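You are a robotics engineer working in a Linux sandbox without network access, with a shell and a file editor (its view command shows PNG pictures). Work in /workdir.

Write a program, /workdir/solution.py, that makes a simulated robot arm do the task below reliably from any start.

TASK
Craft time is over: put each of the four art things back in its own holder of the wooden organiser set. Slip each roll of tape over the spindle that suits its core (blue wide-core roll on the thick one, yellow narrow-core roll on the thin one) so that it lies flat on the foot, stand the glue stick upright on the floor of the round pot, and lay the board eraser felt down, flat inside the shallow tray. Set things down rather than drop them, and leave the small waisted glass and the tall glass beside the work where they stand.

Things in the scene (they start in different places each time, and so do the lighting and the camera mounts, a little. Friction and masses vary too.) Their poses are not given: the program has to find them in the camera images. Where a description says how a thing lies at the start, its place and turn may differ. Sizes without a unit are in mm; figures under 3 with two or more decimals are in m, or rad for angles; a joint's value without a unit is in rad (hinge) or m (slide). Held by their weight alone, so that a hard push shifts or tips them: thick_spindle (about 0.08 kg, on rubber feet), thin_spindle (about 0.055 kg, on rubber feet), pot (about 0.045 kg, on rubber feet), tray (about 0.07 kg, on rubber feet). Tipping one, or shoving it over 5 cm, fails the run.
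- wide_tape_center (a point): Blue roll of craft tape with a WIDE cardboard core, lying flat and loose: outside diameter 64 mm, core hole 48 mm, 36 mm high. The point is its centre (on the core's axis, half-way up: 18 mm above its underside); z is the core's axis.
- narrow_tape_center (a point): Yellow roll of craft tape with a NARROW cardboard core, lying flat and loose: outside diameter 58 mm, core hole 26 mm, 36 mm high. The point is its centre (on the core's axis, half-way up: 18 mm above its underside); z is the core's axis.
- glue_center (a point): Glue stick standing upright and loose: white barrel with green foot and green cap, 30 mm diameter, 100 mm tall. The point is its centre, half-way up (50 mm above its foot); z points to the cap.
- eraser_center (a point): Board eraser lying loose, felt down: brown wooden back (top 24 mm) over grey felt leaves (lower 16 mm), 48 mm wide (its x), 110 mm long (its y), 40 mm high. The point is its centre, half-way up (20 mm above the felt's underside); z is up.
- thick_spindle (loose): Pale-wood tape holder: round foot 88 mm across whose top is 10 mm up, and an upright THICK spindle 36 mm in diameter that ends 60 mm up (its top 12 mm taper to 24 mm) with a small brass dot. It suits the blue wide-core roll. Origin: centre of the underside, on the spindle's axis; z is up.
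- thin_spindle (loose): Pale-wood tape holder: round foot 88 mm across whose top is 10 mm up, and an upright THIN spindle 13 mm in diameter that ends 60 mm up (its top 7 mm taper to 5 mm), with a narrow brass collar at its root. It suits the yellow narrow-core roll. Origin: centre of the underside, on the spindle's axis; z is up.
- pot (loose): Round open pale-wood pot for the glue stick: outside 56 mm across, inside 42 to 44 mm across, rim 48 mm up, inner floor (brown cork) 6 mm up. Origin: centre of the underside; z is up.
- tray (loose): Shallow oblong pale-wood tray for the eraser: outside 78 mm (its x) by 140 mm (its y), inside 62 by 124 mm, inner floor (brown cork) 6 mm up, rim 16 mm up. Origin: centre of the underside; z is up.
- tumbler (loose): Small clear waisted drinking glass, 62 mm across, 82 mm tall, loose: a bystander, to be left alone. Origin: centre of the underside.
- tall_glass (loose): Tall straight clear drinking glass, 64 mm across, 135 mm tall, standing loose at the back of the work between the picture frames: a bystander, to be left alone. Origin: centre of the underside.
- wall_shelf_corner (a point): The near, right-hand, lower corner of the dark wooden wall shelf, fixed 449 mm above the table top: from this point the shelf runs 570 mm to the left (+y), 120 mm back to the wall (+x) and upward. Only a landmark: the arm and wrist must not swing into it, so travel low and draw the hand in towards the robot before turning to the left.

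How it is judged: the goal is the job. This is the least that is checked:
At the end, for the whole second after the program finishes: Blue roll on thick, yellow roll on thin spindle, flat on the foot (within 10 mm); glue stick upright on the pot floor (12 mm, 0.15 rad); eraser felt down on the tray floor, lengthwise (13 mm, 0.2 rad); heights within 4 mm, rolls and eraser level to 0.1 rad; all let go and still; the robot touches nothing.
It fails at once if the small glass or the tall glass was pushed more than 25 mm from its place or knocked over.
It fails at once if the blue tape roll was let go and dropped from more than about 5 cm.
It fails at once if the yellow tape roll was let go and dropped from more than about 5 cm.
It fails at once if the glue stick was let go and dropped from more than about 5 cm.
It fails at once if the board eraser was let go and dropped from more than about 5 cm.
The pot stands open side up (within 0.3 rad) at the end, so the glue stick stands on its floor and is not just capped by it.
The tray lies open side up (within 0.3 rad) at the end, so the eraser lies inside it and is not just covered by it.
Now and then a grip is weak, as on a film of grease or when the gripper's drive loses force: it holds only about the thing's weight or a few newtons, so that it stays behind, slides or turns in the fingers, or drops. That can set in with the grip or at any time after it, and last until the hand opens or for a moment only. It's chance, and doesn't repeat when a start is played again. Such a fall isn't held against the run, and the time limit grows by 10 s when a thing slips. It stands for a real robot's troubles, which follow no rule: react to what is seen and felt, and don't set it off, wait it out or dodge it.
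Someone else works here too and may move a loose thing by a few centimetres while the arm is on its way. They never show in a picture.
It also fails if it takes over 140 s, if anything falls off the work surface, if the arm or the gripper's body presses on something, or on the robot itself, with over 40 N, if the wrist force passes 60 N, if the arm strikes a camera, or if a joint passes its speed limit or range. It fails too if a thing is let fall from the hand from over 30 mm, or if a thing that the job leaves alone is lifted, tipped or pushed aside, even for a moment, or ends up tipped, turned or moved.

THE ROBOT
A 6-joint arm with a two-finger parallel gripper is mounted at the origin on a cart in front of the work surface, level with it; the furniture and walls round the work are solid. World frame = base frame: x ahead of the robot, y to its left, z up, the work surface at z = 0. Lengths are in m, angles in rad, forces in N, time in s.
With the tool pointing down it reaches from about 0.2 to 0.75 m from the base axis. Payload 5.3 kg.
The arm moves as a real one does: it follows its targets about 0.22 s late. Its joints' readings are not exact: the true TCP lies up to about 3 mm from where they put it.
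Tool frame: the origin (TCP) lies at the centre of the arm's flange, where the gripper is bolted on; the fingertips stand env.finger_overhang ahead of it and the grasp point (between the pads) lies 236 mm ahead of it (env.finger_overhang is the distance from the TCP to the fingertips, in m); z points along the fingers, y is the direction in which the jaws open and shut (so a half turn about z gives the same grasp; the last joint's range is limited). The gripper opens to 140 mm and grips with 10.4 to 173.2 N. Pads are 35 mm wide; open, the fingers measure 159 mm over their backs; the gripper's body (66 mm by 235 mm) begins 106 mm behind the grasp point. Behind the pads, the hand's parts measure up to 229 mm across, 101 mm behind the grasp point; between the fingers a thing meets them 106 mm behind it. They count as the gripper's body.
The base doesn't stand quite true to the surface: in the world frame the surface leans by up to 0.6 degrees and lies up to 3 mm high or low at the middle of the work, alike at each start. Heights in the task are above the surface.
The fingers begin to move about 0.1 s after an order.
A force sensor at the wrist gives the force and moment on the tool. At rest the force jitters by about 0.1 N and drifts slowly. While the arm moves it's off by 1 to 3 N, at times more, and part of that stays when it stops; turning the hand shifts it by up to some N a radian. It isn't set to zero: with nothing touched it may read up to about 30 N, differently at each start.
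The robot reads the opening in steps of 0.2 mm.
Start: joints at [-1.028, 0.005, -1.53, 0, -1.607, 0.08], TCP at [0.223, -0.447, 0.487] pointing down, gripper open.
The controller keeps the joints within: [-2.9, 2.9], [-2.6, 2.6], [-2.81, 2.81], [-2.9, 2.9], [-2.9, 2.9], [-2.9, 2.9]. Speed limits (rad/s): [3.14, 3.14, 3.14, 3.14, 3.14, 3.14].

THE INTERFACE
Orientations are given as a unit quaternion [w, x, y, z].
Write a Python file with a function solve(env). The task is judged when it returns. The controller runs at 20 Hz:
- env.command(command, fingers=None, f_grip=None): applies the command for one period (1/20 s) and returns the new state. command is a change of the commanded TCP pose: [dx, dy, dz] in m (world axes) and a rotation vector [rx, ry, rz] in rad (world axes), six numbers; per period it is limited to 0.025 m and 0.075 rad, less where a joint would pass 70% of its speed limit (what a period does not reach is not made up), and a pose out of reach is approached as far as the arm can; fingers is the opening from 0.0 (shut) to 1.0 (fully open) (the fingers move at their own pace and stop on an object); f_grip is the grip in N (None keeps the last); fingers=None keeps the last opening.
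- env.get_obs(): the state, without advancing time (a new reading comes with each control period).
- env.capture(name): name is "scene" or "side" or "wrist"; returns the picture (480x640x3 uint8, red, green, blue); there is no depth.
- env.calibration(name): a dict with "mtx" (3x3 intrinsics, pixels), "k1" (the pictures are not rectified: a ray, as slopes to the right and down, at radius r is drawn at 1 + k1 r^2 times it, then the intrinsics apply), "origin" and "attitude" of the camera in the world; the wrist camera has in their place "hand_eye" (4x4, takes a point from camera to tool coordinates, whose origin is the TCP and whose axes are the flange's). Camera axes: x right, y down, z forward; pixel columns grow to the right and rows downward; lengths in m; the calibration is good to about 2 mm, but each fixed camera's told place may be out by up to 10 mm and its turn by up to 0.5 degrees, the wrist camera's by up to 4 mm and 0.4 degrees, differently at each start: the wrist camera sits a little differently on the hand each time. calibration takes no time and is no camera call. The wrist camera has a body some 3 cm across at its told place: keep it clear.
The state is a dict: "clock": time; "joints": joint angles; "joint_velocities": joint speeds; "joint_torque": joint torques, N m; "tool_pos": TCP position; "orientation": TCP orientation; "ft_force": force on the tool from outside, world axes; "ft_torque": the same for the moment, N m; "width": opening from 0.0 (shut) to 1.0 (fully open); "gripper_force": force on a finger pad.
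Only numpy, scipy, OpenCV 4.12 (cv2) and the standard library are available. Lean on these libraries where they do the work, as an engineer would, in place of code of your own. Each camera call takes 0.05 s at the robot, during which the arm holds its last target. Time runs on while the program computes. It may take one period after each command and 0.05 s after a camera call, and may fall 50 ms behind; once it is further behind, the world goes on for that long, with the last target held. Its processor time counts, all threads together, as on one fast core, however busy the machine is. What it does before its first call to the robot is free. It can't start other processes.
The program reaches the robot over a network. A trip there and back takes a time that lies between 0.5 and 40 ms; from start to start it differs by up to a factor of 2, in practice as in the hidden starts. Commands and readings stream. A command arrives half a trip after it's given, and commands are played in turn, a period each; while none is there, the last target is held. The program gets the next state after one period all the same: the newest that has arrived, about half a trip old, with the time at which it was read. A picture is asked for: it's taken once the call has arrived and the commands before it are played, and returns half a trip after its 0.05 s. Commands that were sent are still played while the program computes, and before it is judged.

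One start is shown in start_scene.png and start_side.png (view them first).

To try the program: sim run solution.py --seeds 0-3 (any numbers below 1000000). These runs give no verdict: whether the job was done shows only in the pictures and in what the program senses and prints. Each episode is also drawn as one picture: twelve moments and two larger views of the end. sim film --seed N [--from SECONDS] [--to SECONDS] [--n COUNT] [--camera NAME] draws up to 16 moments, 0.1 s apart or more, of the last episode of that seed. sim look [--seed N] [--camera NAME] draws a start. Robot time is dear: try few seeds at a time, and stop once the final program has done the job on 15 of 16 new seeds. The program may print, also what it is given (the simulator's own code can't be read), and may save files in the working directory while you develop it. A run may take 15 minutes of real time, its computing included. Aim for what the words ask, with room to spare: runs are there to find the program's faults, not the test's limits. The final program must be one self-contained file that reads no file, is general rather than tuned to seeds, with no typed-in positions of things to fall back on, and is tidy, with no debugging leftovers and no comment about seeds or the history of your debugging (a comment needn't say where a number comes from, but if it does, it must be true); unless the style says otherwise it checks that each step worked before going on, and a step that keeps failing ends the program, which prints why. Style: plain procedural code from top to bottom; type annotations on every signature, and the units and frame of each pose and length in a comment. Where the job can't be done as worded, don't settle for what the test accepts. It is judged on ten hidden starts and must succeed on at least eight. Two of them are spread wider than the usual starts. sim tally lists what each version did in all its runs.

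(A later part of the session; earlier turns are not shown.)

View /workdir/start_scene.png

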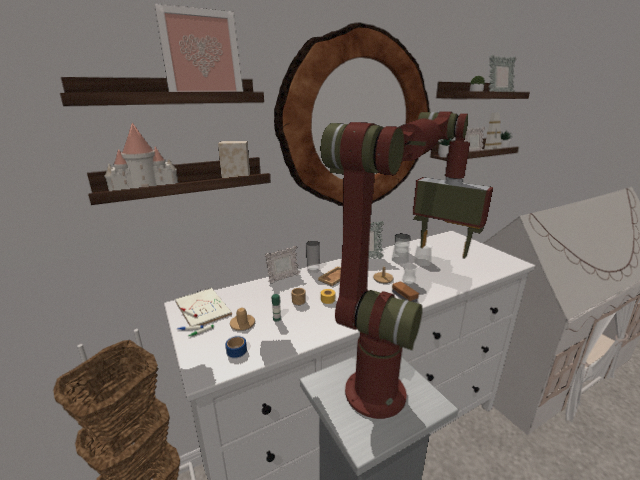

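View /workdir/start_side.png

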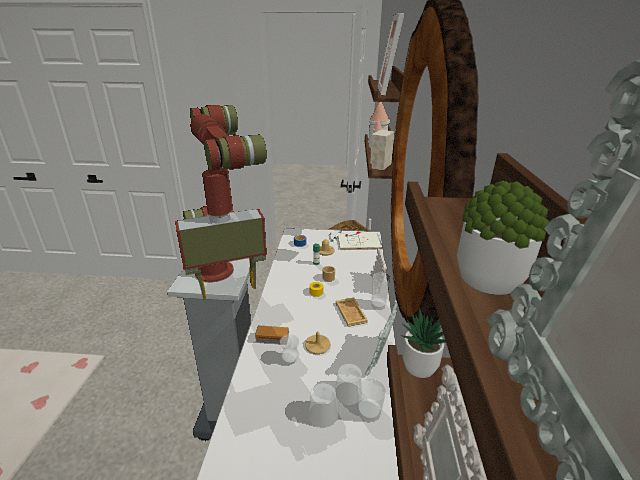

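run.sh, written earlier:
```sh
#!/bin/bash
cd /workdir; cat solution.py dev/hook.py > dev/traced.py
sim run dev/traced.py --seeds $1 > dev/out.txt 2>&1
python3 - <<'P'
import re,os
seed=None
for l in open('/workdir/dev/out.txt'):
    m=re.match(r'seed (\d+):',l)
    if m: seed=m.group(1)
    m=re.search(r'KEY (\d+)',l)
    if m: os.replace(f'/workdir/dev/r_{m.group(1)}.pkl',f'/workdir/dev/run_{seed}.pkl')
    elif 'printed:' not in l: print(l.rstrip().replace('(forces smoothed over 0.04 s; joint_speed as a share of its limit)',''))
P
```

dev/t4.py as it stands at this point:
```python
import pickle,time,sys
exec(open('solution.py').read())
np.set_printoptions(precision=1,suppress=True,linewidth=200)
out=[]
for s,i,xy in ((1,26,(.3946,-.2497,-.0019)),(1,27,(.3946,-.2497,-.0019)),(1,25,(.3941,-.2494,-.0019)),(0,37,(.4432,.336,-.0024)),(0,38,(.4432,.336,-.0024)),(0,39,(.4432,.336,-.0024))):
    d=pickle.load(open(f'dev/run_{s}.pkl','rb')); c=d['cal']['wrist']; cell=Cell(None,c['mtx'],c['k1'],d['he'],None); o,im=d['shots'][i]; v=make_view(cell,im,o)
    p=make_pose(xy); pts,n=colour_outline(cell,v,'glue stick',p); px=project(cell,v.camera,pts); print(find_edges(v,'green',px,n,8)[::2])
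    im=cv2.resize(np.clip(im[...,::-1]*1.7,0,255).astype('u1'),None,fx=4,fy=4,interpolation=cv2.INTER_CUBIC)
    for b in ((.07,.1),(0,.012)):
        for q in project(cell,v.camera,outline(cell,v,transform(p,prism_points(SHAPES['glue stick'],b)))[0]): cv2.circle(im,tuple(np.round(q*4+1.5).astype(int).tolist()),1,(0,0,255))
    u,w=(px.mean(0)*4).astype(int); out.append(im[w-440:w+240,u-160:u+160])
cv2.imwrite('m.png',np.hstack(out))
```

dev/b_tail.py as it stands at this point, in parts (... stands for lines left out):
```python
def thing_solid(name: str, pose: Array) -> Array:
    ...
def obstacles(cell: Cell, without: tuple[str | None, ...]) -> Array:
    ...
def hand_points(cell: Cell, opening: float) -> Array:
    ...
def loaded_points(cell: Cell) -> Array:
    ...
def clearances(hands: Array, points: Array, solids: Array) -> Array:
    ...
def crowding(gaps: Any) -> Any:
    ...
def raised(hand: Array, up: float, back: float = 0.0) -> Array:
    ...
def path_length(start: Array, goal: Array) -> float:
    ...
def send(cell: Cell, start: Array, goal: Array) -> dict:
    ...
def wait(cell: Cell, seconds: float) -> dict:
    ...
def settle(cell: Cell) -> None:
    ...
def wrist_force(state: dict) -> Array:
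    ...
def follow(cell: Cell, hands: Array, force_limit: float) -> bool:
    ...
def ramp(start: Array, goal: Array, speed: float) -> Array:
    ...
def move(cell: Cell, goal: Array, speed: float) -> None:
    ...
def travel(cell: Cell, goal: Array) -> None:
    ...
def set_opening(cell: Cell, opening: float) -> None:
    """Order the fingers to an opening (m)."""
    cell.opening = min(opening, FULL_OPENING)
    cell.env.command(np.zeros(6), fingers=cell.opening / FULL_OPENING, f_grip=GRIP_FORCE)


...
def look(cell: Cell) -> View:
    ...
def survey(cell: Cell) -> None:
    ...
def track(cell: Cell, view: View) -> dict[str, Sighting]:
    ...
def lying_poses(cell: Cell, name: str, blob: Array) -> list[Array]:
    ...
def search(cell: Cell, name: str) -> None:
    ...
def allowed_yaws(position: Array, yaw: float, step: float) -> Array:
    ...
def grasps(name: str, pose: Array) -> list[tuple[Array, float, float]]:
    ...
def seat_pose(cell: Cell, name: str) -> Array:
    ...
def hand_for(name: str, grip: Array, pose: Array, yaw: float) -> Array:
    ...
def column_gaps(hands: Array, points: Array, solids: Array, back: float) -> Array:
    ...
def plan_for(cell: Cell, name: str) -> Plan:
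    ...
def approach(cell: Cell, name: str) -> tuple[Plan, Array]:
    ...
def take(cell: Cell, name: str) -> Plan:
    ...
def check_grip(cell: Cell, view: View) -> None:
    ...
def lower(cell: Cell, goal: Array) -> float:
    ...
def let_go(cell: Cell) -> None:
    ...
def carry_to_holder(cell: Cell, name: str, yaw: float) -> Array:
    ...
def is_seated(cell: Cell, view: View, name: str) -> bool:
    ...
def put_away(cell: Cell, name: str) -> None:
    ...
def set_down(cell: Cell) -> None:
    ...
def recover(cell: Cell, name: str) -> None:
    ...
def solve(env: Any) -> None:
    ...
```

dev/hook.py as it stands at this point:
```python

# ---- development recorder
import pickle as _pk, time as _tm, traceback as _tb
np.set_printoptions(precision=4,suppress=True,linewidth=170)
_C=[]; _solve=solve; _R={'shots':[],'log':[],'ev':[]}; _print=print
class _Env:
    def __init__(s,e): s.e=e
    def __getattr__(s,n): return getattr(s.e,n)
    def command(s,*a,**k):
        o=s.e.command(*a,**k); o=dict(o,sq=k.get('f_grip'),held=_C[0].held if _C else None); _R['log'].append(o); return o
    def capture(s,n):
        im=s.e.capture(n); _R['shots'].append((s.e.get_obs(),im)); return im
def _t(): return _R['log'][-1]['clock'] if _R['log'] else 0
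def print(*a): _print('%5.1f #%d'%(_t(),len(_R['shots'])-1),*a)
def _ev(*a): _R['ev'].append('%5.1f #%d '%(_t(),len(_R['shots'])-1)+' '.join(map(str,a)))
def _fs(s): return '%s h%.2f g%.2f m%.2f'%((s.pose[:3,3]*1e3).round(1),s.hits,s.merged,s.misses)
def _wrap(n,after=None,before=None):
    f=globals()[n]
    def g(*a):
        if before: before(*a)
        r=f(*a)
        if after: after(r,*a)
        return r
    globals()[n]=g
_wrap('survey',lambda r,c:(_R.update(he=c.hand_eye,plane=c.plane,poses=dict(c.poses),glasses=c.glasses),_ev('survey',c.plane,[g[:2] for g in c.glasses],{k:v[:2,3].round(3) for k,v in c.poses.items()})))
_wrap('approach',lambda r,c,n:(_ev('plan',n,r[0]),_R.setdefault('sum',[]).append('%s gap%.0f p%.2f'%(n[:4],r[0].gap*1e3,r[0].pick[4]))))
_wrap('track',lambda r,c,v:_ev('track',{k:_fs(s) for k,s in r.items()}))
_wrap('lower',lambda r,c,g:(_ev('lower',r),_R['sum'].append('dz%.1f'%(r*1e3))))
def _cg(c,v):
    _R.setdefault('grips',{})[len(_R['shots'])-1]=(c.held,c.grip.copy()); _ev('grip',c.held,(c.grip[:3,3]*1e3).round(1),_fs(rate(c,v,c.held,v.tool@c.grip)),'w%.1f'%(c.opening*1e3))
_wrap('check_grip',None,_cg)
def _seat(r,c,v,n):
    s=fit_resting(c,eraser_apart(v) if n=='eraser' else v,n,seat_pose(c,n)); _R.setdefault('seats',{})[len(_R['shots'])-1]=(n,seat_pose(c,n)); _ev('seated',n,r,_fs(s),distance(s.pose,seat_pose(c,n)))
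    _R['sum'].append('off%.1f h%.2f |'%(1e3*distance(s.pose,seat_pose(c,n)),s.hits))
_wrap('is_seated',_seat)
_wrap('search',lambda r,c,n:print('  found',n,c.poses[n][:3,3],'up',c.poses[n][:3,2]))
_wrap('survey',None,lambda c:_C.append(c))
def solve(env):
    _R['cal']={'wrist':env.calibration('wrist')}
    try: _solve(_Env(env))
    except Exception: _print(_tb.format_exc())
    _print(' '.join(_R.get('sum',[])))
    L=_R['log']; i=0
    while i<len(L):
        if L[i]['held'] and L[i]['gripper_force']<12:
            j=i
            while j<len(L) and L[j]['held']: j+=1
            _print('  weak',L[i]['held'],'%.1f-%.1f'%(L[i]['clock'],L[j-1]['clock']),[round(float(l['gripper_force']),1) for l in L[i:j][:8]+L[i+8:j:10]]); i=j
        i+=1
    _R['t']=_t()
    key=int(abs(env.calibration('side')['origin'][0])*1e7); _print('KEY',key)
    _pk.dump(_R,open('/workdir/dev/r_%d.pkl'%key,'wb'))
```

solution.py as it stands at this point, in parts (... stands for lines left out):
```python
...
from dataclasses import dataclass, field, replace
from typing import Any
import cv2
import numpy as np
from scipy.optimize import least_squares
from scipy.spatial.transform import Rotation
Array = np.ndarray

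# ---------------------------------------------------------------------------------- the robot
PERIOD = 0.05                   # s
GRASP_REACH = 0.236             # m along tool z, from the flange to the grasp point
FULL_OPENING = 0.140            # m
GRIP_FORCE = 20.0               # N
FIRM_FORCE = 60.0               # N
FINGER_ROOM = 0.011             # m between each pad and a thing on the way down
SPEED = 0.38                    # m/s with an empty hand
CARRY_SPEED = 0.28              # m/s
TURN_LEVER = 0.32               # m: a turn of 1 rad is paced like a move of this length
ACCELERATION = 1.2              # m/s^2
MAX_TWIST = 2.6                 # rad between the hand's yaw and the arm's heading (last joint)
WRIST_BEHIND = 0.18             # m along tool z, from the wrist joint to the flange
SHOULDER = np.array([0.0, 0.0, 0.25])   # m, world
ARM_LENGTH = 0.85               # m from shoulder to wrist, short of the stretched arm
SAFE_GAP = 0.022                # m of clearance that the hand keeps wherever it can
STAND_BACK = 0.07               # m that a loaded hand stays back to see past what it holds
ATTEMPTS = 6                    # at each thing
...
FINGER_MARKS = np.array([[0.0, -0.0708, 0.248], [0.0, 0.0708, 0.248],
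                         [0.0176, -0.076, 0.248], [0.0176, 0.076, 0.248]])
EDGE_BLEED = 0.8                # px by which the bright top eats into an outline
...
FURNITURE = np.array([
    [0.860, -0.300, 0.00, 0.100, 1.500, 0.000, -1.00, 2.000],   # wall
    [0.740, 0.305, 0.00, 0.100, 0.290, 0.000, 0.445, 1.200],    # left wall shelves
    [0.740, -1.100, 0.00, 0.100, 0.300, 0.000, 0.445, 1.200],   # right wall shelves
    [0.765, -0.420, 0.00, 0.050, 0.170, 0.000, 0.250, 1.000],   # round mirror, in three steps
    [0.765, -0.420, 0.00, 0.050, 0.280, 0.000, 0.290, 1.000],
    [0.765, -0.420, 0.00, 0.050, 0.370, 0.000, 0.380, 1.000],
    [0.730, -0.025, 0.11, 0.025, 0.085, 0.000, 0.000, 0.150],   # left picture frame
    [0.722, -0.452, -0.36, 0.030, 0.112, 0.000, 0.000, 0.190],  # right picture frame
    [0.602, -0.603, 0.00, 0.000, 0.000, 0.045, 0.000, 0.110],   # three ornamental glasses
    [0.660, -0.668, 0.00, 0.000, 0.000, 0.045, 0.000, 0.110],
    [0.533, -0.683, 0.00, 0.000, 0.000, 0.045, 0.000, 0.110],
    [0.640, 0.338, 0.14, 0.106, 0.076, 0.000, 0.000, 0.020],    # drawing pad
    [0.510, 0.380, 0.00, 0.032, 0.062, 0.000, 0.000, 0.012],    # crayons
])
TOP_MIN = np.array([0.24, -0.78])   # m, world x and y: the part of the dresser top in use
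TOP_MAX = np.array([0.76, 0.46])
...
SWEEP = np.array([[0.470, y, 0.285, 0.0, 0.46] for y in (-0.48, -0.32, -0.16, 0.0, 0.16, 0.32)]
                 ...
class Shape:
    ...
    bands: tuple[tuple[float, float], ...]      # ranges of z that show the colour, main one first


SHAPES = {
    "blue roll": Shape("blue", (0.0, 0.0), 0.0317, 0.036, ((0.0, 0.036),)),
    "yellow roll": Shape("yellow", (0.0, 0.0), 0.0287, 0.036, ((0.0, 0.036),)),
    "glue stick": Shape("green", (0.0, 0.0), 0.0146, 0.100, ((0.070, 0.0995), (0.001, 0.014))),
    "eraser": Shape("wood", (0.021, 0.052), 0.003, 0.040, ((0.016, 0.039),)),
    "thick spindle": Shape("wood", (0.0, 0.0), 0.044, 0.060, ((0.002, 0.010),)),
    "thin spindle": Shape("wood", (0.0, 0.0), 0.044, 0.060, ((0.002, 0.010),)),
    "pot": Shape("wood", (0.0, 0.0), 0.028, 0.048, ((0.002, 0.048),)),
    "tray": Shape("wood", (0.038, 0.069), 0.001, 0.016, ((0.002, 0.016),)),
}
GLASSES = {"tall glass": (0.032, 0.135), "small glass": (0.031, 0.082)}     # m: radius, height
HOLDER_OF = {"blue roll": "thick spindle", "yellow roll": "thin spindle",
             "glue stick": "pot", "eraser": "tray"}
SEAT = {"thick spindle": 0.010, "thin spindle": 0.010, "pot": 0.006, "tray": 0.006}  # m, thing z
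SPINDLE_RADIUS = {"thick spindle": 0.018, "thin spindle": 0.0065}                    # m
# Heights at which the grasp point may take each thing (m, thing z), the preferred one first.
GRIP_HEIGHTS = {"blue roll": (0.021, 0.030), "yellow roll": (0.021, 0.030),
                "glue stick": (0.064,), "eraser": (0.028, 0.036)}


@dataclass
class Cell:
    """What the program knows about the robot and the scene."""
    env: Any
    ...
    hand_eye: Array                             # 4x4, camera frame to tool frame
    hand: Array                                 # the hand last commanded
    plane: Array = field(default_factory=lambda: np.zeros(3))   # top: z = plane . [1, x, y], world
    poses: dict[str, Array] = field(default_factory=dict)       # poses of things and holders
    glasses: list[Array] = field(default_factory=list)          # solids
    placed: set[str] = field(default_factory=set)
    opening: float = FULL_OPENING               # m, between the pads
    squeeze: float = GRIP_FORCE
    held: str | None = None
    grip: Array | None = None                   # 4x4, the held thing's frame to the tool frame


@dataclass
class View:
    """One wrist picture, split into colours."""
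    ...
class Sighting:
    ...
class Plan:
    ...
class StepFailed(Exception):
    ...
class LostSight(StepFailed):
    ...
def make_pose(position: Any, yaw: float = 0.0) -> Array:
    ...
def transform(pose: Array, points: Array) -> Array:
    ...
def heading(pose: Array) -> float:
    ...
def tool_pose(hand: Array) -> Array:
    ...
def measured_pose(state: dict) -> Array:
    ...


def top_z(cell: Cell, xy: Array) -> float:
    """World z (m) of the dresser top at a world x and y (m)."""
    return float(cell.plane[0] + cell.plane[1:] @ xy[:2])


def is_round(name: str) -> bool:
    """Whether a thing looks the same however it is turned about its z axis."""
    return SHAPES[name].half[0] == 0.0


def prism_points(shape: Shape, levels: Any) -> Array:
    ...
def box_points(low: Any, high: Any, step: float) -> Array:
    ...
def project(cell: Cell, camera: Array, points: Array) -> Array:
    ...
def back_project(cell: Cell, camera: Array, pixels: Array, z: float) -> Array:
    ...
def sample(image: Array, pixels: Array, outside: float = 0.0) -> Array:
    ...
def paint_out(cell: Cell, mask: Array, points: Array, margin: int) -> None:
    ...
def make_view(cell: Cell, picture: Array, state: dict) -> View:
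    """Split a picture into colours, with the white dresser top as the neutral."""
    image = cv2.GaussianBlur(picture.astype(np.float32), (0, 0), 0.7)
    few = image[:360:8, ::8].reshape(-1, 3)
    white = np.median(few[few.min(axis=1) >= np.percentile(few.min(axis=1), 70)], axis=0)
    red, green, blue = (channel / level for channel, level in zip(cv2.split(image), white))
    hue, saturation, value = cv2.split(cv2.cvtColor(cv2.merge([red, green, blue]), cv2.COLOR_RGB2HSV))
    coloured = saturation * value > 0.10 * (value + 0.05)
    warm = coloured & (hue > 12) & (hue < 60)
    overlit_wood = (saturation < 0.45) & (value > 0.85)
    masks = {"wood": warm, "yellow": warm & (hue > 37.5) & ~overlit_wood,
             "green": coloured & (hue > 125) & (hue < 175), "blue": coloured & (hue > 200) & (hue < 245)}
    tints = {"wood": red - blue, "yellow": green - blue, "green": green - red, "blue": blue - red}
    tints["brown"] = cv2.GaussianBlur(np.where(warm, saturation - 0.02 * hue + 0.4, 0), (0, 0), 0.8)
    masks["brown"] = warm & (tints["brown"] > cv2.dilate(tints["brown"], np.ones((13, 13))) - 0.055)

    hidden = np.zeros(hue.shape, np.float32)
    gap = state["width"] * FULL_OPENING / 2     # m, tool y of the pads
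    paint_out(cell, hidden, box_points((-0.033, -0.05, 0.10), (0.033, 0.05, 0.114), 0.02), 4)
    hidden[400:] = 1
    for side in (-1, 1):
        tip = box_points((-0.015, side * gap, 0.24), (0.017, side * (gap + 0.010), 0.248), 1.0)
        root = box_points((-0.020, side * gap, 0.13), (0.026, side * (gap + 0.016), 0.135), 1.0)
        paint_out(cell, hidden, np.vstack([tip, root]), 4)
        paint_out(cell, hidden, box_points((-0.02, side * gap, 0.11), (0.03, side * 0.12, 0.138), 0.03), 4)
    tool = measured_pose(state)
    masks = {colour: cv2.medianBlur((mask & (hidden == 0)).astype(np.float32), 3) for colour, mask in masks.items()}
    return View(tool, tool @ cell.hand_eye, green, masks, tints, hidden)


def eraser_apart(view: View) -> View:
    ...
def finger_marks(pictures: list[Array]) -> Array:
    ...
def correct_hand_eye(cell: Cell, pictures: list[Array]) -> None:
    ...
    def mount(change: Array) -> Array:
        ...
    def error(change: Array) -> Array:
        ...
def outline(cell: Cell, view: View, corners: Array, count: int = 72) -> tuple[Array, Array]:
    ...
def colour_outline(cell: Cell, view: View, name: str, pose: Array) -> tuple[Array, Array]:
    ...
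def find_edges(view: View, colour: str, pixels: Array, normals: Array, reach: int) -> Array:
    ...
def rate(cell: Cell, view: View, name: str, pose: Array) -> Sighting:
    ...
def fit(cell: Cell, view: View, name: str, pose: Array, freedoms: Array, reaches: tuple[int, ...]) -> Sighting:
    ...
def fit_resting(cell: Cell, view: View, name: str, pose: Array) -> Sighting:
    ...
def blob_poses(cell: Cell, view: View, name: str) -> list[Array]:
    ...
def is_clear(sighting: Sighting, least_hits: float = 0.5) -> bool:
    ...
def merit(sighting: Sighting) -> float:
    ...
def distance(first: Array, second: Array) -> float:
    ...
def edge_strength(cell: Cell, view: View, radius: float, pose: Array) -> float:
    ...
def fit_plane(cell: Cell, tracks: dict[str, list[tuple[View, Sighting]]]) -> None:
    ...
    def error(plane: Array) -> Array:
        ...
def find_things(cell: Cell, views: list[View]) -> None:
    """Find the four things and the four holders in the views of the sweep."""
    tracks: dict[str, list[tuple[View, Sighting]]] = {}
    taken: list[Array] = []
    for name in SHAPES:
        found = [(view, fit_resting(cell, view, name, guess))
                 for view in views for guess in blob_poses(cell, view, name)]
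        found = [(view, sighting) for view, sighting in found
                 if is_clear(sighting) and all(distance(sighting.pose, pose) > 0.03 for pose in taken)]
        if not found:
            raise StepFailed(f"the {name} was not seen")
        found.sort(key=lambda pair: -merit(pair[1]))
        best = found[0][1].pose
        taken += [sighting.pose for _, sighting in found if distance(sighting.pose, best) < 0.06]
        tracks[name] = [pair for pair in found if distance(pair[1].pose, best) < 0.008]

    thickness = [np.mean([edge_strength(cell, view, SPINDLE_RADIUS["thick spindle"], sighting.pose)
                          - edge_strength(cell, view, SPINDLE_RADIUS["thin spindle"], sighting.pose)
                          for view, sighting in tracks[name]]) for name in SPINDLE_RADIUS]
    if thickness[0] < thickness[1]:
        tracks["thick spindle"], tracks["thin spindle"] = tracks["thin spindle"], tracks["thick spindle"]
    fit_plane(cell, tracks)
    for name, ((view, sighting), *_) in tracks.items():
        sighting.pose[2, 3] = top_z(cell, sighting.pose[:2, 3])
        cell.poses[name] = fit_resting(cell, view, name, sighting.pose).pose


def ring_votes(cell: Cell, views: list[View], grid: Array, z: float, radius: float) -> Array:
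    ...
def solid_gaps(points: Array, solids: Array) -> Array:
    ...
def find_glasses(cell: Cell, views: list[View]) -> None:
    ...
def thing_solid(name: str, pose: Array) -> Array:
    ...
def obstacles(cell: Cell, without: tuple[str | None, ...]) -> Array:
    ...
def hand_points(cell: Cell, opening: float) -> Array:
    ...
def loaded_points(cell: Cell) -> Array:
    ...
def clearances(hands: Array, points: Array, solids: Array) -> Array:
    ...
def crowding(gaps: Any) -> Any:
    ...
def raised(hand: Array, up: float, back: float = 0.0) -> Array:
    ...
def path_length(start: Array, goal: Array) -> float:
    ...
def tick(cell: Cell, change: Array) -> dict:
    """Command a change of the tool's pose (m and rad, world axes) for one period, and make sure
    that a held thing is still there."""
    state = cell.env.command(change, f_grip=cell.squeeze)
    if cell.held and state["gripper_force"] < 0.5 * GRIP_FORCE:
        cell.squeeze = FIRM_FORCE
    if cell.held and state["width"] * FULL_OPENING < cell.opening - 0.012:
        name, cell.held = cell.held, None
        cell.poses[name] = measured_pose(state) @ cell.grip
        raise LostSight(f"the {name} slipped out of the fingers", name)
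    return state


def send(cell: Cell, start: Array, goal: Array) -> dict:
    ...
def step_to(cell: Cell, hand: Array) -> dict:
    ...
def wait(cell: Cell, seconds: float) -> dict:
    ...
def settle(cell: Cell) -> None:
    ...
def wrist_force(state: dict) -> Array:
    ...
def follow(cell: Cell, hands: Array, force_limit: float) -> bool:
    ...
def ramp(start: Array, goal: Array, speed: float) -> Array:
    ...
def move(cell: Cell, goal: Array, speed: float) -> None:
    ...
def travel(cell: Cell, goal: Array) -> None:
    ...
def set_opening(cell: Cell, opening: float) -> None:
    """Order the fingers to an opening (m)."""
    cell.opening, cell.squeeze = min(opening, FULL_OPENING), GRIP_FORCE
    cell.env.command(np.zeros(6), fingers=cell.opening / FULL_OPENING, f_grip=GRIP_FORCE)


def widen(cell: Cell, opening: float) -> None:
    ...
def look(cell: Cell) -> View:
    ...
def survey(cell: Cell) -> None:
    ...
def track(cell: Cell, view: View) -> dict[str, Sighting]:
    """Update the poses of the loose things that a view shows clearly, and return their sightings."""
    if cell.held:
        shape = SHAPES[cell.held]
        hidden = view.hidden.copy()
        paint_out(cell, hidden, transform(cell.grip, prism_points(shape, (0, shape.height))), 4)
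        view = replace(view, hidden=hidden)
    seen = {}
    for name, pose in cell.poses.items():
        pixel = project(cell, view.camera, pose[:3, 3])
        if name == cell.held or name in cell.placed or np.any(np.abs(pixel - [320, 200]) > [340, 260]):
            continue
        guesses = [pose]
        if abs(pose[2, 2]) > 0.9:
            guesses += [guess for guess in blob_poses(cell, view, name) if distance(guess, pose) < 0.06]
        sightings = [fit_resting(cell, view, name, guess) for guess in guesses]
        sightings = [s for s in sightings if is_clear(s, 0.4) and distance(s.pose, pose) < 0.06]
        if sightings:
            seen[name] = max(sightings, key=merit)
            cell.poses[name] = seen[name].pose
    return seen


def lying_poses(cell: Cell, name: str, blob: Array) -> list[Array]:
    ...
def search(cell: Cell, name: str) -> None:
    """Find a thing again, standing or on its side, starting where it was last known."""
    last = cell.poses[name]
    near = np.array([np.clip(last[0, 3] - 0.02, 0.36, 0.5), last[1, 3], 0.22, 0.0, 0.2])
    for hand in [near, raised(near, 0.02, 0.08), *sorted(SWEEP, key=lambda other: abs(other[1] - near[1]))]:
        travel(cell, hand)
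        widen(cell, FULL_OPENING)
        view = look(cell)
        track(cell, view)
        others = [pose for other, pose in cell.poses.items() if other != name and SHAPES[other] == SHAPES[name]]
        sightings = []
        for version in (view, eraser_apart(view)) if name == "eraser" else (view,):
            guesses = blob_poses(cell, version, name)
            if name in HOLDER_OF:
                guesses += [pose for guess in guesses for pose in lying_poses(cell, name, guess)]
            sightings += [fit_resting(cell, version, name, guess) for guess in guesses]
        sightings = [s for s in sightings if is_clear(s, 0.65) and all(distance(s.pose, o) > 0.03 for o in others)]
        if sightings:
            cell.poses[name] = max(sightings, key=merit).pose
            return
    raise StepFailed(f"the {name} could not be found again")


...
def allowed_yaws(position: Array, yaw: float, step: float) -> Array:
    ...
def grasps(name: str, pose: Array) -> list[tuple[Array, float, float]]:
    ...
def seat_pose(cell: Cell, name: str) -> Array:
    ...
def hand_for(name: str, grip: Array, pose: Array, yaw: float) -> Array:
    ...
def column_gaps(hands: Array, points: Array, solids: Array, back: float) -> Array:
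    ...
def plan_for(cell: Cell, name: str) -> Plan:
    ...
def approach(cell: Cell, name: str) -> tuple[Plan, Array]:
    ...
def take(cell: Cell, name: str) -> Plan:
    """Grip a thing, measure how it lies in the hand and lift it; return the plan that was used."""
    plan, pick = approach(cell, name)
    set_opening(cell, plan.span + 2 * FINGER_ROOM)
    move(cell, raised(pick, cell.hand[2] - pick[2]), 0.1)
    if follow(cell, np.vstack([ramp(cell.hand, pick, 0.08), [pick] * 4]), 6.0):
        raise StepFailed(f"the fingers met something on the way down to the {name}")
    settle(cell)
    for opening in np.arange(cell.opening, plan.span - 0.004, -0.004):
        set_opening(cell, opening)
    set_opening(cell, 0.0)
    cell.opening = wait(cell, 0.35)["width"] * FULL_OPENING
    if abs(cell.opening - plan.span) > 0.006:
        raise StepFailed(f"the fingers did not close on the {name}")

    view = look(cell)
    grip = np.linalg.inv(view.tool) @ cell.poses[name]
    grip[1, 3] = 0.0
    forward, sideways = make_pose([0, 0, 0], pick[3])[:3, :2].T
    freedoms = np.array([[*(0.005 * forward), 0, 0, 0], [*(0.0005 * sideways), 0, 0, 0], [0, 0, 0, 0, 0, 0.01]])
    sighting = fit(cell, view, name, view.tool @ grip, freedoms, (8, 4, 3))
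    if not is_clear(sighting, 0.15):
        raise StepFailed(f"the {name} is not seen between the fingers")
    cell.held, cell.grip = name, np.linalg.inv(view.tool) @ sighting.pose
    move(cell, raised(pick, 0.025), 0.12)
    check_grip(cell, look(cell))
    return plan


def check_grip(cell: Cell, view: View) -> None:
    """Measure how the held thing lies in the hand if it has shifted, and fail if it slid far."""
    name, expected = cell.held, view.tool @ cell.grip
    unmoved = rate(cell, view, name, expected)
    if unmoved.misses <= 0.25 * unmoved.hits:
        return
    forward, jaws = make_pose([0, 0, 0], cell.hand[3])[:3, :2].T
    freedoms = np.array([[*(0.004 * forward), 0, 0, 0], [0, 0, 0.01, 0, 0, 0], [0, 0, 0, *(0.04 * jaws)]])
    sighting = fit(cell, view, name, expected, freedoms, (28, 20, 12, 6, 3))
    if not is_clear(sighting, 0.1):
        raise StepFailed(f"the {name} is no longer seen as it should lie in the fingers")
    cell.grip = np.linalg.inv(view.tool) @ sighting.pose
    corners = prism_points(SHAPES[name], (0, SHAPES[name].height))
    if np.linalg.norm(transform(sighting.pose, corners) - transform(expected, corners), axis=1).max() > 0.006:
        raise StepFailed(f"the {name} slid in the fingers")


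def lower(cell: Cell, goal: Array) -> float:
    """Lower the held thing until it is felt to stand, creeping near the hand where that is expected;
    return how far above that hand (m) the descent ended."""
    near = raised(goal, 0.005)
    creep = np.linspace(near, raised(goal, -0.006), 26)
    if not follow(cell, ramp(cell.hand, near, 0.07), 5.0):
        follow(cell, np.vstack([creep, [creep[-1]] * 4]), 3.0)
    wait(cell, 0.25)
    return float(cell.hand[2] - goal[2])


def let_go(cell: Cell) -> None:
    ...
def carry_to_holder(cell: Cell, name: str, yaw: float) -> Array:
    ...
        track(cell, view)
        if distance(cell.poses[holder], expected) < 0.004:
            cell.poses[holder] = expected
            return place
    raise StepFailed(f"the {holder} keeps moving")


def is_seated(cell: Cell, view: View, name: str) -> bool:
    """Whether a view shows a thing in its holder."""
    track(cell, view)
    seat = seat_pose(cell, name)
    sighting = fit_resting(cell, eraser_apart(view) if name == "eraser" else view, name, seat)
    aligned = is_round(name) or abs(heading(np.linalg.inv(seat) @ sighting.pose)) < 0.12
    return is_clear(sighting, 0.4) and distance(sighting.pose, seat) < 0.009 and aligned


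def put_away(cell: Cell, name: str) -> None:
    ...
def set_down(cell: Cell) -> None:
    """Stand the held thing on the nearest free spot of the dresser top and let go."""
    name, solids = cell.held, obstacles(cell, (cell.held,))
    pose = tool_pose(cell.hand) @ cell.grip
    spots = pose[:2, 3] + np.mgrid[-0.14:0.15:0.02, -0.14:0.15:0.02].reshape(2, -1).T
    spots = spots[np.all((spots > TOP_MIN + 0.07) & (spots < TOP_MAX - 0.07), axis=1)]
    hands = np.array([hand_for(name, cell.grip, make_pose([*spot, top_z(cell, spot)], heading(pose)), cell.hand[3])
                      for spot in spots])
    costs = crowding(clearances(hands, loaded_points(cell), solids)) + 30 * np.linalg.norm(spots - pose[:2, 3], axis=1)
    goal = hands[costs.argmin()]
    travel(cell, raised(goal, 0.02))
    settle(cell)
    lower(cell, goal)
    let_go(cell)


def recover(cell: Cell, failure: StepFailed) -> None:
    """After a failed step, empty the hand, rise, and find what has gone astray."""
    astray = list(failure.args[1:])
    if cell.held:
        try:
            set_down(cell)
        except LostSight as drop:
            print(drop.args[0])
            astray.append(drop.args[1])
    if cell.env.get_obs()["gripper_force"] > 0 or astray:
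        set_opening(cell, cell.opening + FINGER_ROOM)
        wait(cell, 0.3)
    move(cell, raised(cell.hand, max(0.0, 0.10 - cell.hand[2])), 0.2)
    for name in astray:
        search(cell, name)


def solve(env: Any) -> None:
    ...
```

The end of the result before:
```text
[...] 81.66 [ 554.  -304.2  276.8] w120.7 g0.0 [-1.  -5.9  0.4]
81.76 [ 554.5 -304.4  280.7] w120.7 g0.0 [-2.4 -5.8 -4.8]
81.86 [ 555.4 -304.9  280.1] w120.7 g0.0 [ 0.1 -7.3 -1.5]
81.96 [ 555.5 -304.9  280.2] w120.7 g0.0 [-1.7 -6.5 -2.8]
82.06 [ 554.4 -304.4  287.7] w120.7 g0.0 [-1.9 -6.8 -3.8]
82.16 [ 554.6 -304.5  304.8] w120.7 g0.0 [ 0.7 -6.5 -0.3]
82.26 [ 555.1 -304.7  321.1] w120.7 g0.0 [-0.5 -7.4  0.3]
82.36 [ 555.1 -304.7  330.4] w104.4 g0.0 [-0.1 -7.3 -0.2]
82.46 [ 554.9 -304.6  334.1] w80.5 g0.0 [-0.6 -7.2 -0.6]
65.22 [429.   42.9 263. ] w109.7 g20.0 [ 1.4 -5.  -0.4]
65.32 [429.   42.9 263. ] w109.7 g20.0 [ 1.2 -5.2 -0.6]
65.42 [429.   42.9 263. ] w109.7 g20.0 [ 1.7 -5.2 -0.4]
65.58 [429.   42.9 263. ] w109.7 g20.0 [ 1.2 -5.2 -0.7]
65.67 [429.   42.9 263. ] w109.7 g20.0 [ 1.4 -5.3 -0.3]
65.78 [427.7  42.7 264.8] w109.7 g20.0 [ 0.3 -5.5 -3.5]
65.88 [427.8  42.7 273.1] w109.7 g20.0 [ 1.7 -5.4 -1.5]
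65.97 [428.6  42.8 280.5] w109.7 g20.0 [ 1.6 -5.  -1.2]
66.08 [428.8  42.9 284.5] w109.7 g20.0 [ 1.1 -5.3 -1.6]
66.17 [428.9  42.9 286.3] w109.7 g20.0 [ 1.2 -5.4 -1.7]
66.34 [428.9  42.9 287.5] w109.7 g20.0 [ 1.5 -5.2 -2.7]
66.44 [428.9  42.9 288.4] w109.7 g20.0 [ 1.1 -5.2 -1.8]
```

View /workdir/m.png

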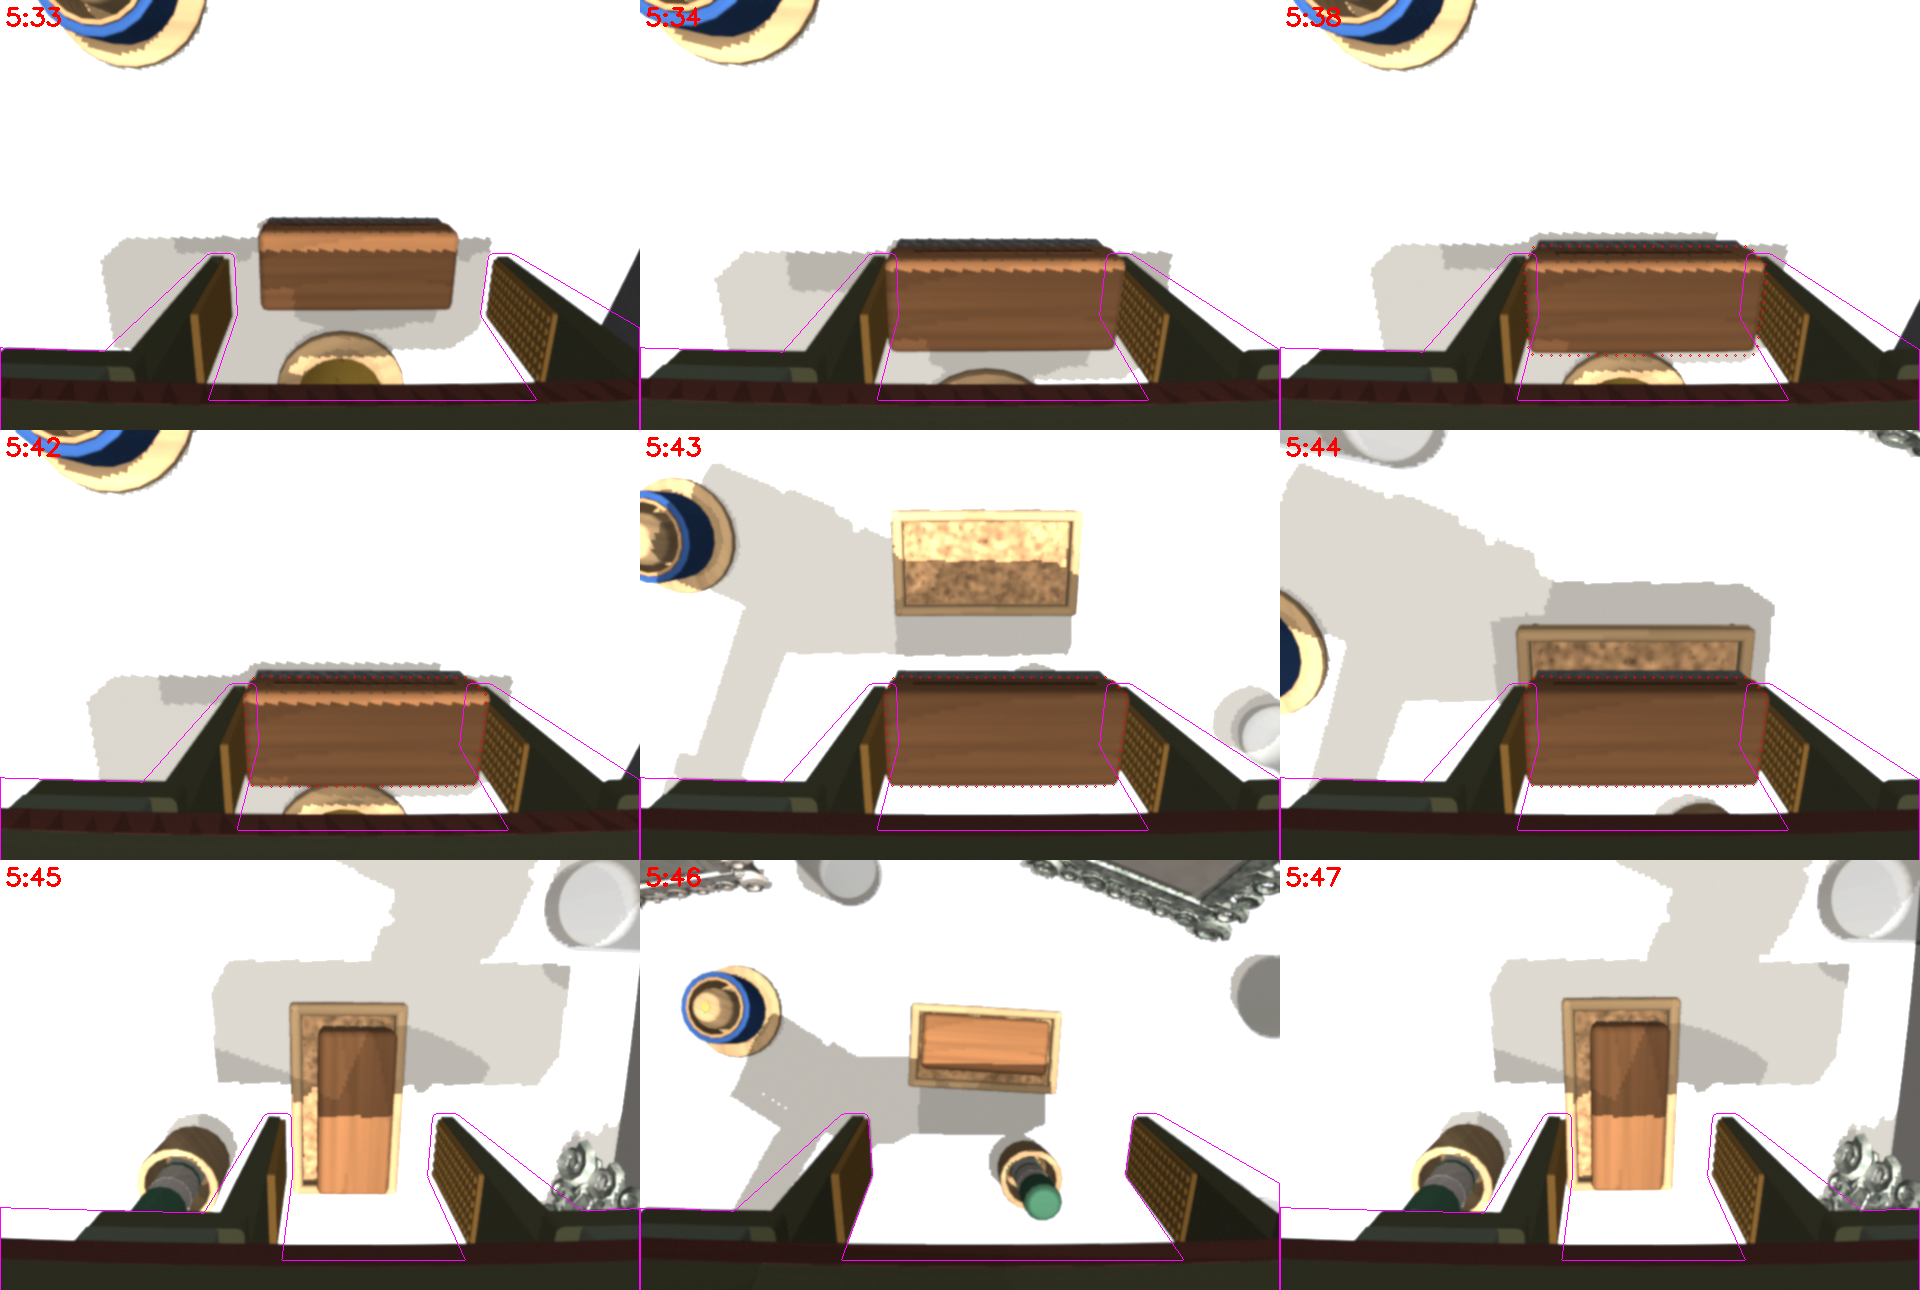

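```bash
cd /workdir; cat > dev/t4.py <<'E'
import pickle,time,sys
exec(open('solution.py').read())
np.set_printoptions(precision=2,suppress=True,linewidth=200)
V=[]
for s in range(6):
    d=pickle.load(open(f'dev/run_{s}.pkl','rb')); c=d['cal']['wrist']; cell=Cell(None,c['mtx'],c['k1'],d['he'],None,d['plane'])
    mx=np.max([x[1] for x in d['shots'][:11]],0)[340:,350].min(1); row=340+np.argmax(mx<90)
    print(s,'body edge',row,[project(cell,cell.hand_eye,np.array([.033,0,z]))[1].round() for z in (.112,.116,.12,.124)], (d['he']-c['hand_eye'])[:3,3]*1e3)
    for i,(o,im) in enumerate(d['shots'][11:]):
        v=make_view(cell,im,o)
        for n in SHAPES:
            if i+11 in d.get('seats',{}) or n=='thin spindle': continue
            r=fit_resting(cell,v,n,d['poses'][n])
            if r.hits>.9: V.append((cell,v,n,r.pose))
def ev(n):
    o=[]
    for cell,v,m,p in V:
        if m==n:
            r=fit_resting(cell,v,n,p); pts,nr=colour_outline(cell,v,n,r.pose); o.append(find_edges(v,SHAPES[n].colour,project(cell,v.camera,pts),nr,5))
    return len(o),np.nanmean(o).round(2),np.nanstd(o).round(2)
for n in SHAPES:
    if n!='thin spindle': print(n,ev(n))
for top in (.039,.037,.035):
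  for bot in (.016,.019):
    for r in (.003,.005):
        SHAPES['eraser']=Shape('wood',(.024-r,.055-r),r,.04,((bot,top),)); print(top,bot,r,ev('eraser'))
E
python3 dev/t4.py
```

```text
0 body edge 411 [np.float64(446.0), np.float64(432.0), np.float64(419.0), np.float64(407.0)] [ 3.16 -1.12  1.72]
1 body edge 407 [np.float64(442.0), np.float64(428.0), np.float64(415.0), np.float64(403.0)] [2.55 2.43 1.22]
2 body edge 410 [np.float64(444.0), np.float64(430.0), np.float64(417.0), np.float64(405.0)] [ 3.85 -1.36  0.21]
3 body edge 404 [np.float64(439.0), np.float64(425.0), np.float64(412.0), np.float64(400.0)] [ 0.73 -0.32  2.41]
4 body edge 388 [np.float64(420.0), np.float64(407.0), np.float64(395.0), np.float64(384.0)] [ 0.34 -0.37 -2.55]
5 body edge 385 [np.float64(417.0), np.float64(404.0), np.float64(392.0), np.float64(381.0)] [-1.88 -1.52 -0.94]
blue roll (14, np.float64(-0.22), np.float64(0.46))
yellow roll (22, np.float64(-0.0), np.float64(0.52))
glue stick (16, np.float64(-0.24), np.float64(0.57))
eraser (19, np.float64(-0.73), np.float64(0.6))
thick spindle (9, np.float64(-0.06), np.float64(0.63))
pot (13, np.float64(-0.37), np.float64(0.7))
tray (10, np.float64(0.31), np.float64(0.39))
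0.039 0.016 0.003 (19, np.float64(-0.73), np.float64(0.6))
0.039 0.016 0.005 (19, np.float64(-0.61), np.float64(0.5))
0.039 0.019 0.003 (19, np.float64(-0.5), np.float64(0.47))
0.039 0.019 0.005 (19, np.float64(-0.37), np.float64(0.33))
0.037 0.016 0.003 (19, np.float64(-0.13), np.float64(0.43))
0.037 0.016 0.005 (19, np.float64(-0.01), np.float64(0.36))
0.037 0.019 0.003 (19, np.float64(0.12), np.float64(0.47))
0.037 0.019 0.005 (19, np.float64(0.24), np.float64(0.34))
0.035 0.016 0.003 (19, np.float64(0.49), np.float64(0.47))
0.035 0.016 0.005 (19, np.float64(0.6), np.float64(0.46))
0.035 0.019 0.003 (19, np.float64(0.73), np.float64(0.63))
0.035 0.019 0.005 (19, np.float64(0.82), np.float64(0.64))
```

```bash
cd /workdir; python3 - <<'E'
exec(open('dev/ed.py').read())
rep('''Shape("wood", (0.021, 0.052), 0.003, 0.040, ((0.016, 0.039),))''','''Shape("wood", (0.019, 0.050), 0.005, 0.040, ((0.017, 0.037),))''')
rep('''"eraser": (0.028, 0.036)''','''"eraser": (0.031, 0.037)''')
rep('''    paint_out(cell, hidden, box_points((-0.033, -0.05, 0.10), (0.033, 0.05, 0.114), 0.02), 4)
    hidden[400:] = 1
''','''    hidden[int(project(cell, cell.hand_eye, np.array([0.033, 0.0, 0.126]))[1]):] = 1     # the gripper's body
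''')
rep("FIRM_FORCE = 60.0               # N\n","")
rep("    squeeze: float = GRIP_FORCE\n","")
rep('''    state = cell.env.command(change, f_grip=cell.squeeze)
    if cell.held and state["gripper_force"] < 0.5 * GRIP_FORCE:
        cell.squeeze = FIRM_FORCE
''','''    state = cell.env.command(change)
''')
rep('''        cell.poses[name] = measured_pose(state) @ cell.grip
''','''        cell.poses[name] = standing(cell, measured_pose(state) @ cell.grip)
''')
rep("    cell.opening, cell.squeeze = min(opening, FULL_OPENING), GRIP_FORCE\n","    cell.opening = min(opening, FULL_OPENING)\n")
rep('''def is_round(''','''def standing(cell: Cell, pose: Array) -> Array:
    """The upright pose on the dresser top straight below a pose."""
    return make_pose([*pose[:2, 3], top_z(cell, pose[:2, 3])], heading(pose))


def is_round(''')
rep('''        sighting.pose[2, 3] = top_z(cell, sighting.pose[:2, 3])
        cell.poses[name] = fit_resting(cell, view, name, sighting.pose).pose''','''        cell.poses[name] = fit_resting(cell, view, name, standing(cell, sighting.pose)).pose''')
rep('''        guesses = [pose]
        if abs(pose[2, 2]) > 0.9:
            guesses += [guess for guess in blob_poses(cell, view, name) if distance(guess, pose) < 0.06]
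        sightings = [fit_resting(cell, view, name, guess) for guess in guesses]
''','''        sightings = []
        for version in versions(view, name):
            guesses = [pose]
            if abs(pose[2, 2]) > 0.9:
                guesses += [guess for guess in blob_poses(cell, version, name) if distance(guess, pose) < 0.06]
            sightings += [fit_resting(cell, version, name, guess) for guess in guesses]
''')
rep('''(view, eraser_apart(view)) if name == "eraser" else (view,):''','''versions(view, name):''')
fn('eraser_apart','''
def versions(view: View, name: str) -> list[View]:
    """The view and, for the eraser, a copy with a gap cut wherever its brown meets paler wood."""
    if name != "eraser":
        return [view]
    return [view, replace(view, masks={"wood": view.masks["brown"]}, tints={"wood": view.tints["brown"]})]
''')
rep('''eraser_apart(view) if name == "eraser" else view, name, seat)''','''versions(view, name)[-1], name, seat)''')
rep('''    if not is_clear(sighting, 0.15):
        raise StepFailed(f"the {name} is not seen between the fingers")
    cell.held, cell.grip = name, np.linalg.inv(view.tool) @ sighting.pose
    move(cell, raised(pick, 0.025), 0.12)
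    check_grip(cell, look(cell))
''','''    if sighting.hits < max(0.1, sighting.misses):
        raise LostSight(f"the {name} is not seen between the fingers", name)
    check_squeeze(cell, name)
    cell.held, cell.grip = name, np.linalg.inv(view.tool) @ sighting.pose
    move(cell, raised(pick, 0.02), 0.12)
    check_grip(cell, look(cell))
    check_squeeze(cell, name)
''')
rep('''def check_grip(''','''def check_squeeze(cell: Cell, name: str) -> None:
    """Fail if the pads press too lightly on a thing to carry it off."""
    if cell.env.get_obs()["gripper_force"] < 0.6 * GRIP_FORCE:
        raise StepFailed(f"the grip on the {name} is weak")


def check_grip(''')
rep("unmoved.misses <= 0.25 * unmoved.hits:","unmoved.misses <= max(0.06, 0.5 * unmoved.hits):")
rep('''    if not is_clear(sighting, 0.1):
''','''    if sighting.hits < max(0.1, 2 * sighting.misses):
''')
rep('''        follow(cell, np.vstack([creep, [creep[-1]] * 4]), 3.0)
    wait(cell, 0.25)
    return float(cell.hand[2] - goal[2])''','''        follow(cell, np.vstack([creep, [creep[-1]] * 4]), 3.0)
    height = float(cell.hand[2] - goal[2])
    step_to(cell, raised(cell.hand, 0.0005))
    wait(cell, 0.2)
    return height''')
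fn('let_go','''
def rise(cell: Cell, height: float) -> None:
    """Back straight up by a height (m), out of whatever the hand was touching."""
    for hand in ramp(cell.hand, raised(cell.hand, max(height, 0.0)), 0.15):
        step_to(cell, hand)


def let_go(cell: Cell, pose: Array) -> None:
    """Open the fingers a little and rise clear of the held thing, which now has this pose."""
    name, cell.held = cell.held, None
    cell.poses[name] = pose
    set_opening(cell, cell.opening + FINGER_ROOM)
    wait(cell, 0.3)
    rise(cell, thing_solid(name, pose)[7] + 0.045 - cell.hand[2])
''')
fn('put_away','''
def check_seat(cell: Cell, name: str) -> bool:
    """Look down at a thing's holder, and count the thing as placed if it is seen to sit there."""
    widen(cell, 0.11)
    view = look(cell)
    cell.placed.add(name)
    track(cell, view)
    seat = seat_pose(cell, name)
    sighting = fit_resting(cell, versions(view, name)[-1], name, seat)
    aligned = is_round(name) or abs(heading(np.linalg.inv(seat) @ sighting.pose)) < 0.12
    if is_clear(sighting, 0.4) and distance(sighting.pose, seat) < 0.009 and aligned:
        return True
    cell.placed.remove(name)
    return False


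def put_away(cell: Cell, name: str) -> None:
    """Take a thing, seat it in its holder and check that it is there."""
    seat = seat_pose(cell, name)
    if distance(cell.poses[name], seat) < 0.015:        # it may have fallen into place
        travel(cell, np.array([min(seat[0, 3] - 0.02, 0.52), seat[1, 3], 0.18, 0.0, 0.25]))
        if check_seat(cell, name):
            return
    plan = take(cell, name)
    place = carry_to_holder(cell, name, plan.place_yaw)
    if lower(cell, place) > 0.006:
        rise(cell, 0.01)
        raise StepFailed(f"the {name} stopped short of its seat")
    let_go(cell, seat_pose(cell, name))
    if not check_seat(cell, name):
        raise LostSight(f"the {name} is not seen in its holder", name)
''')
i=s.index("def is_seated("); j=s.index("def check_seat("); s=s[:i]+s[j:]
rep('''    lower(cell, goal)
    let_go(cell)
''','''    lower(cell, goal)
    let_go(cell, standing(cell, tool_pose(goal) @ cell.grip))
''')
rep('''    if cell.env.get_obs()["gripper_force"] > 0 or astray:
        set_opening(cell, cell.opening + FINGER_ROOM)
        wait(cell, 0.3)
    move(cell, raised(cell.hand, max(0.0, 0.10 - cell.hand[2])), 0.2)
''','''    state = wait(cell, 0.2)
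    if state["gripper_force"] > 0.5 or state["width"] * FULL_OPENING < cell.opening - 0.005:
        set_opening(cell, cell.opening + FINGER_ROOM)
        wait(cell, 0.3)
    rise(cell, max([0.06] + [thing_solid(name, pose)[7] + 0.045 for name, pose in cell.poses.items()
                             if np.linalg.norm(pose[:2, 3] - cell.hand[:2]) < 0.06]) - cell.hand[2])
''')
rep('''        raise StepFailed(f"the fingers did not close on the {name}")''','''        raise LostSight(f"the fingers did not close on the {name}", name)''')
save()
h=open('dev/hook.py').read()
i=h.index("def _seat("); j=h.index("_wrap('search'")
h=h[:i]+'''def _seat(r,c,n):
    v=make_view(c,_R['shots'][-1][1],_R['shots'][-1][0])
    s=fit_resting(c,versions(v,n)[-1],n,seat_pose(c,n)); _R.setdefault('seats',{})[len(_R['shots'])-1]=(n,seat_pose(c,n)); _ev('seated',n,r,_fs(s),distance(s.pose,seat_pose(c,n)))
    _R['sum'].append('off%.1f h%.2f |'%(1e3*distance(s.pose,seat_pose(c,n)),s.hits))
_wrap('check_seat',_seat)
'''+h[j:]
open('dev/hook.py','w').write(h)
E
dev/run.sh 5-9
```

```text
seed 5: ran (70.51 s, 1.43 s of it while the program computed)
  peaks : {'wrist_N': 13.87, 'joint_speed': 0.4}
     28.2 #17 the glue stick is in its holder
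     41.3 #24 the yellow roll is in its holder
     54.6 #31 the blue roll is in its holder
     69.1 #38 the eraser is in its holder
    glue gap46 p0.00 dz0.6 off1.4 h1.00 | yell gap24 p0.00 dz-0.3 off1.5 h1.00 | blue gap24 p0.00 dz1.9 off1.4 h1.00 | eras gap48 p0.00 dz1.9 off0.7 h1.00 |
seed 6: ran (68.09 s, 1.5 s of it while the program computed)
  peaks : {'wrist_N': 10.98, 'joint_speed': 0.36}
     29.8 #17 the yellow roll is in its holder
     42.5 #24 the glue stick is in its holder
     54.6 #31 the blue roll is in its holder
     66.6 #38 the eraser is in its holder
    yell gap39 p0.00 dz1.5 off1.3 h0.99 | glue gap41 p0.00 dz0.2 off1.9 h1.00 | blue gap24 p0.25 dz0.2 off0.9 h1.00 | eras gap30 p0.00 dz1.0 off1.1 h1.00 |
seed 7: ran (71.12 s, 2.42 s of it while the program computed)
  peaks : {'wrist_N': 10.78, 'joint_speed': 0.61}
     29.5 #17 the glue stick is in its holder
     41.2 #24 the yellow roll is in its holder
     55.5 #31 the blue roll is in its holder
     69.7 #38 the eraser is in its holder
    glue gap33 p0.00 dz0.2 off1.7 h1.00 | yell gap30 p0.00 dz0.2 off1.3 h1.00 | blue gap20 p0.50 dz-0.7 off1.2 h1.00 | eras gap50 p0.25 dz0.6 off2.2 h0.96 |
seed 8: ran (16.97 s, 0.43 s of it while the program computed)
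  peaks : {'wrist_N': 2.98, 'joint_speed': 0.36}
     15.2 #10 giving up: the eraser was not seen

seed 9: ran (16.93 s, 0.3 s of it while the program computed)
  peaks : {'wrist_N': 2.95, 'joint_speed': 0.36}
     15.3 #10 giving up: the glue stick was not seen

seed 5 drawn, picture: /workdir/pics/film_21_5.png
seed 6 drawn, picture: /workdir/pics/film_21_6.png
seed 7 drawn, picture: /workdir/pics/film_21_7.png
seed 8 drawn, picture: /workdir/pics/film_21_8.png
seed 9 drawn, picture: /workdir/pics/film_21_9.png
5 run
```

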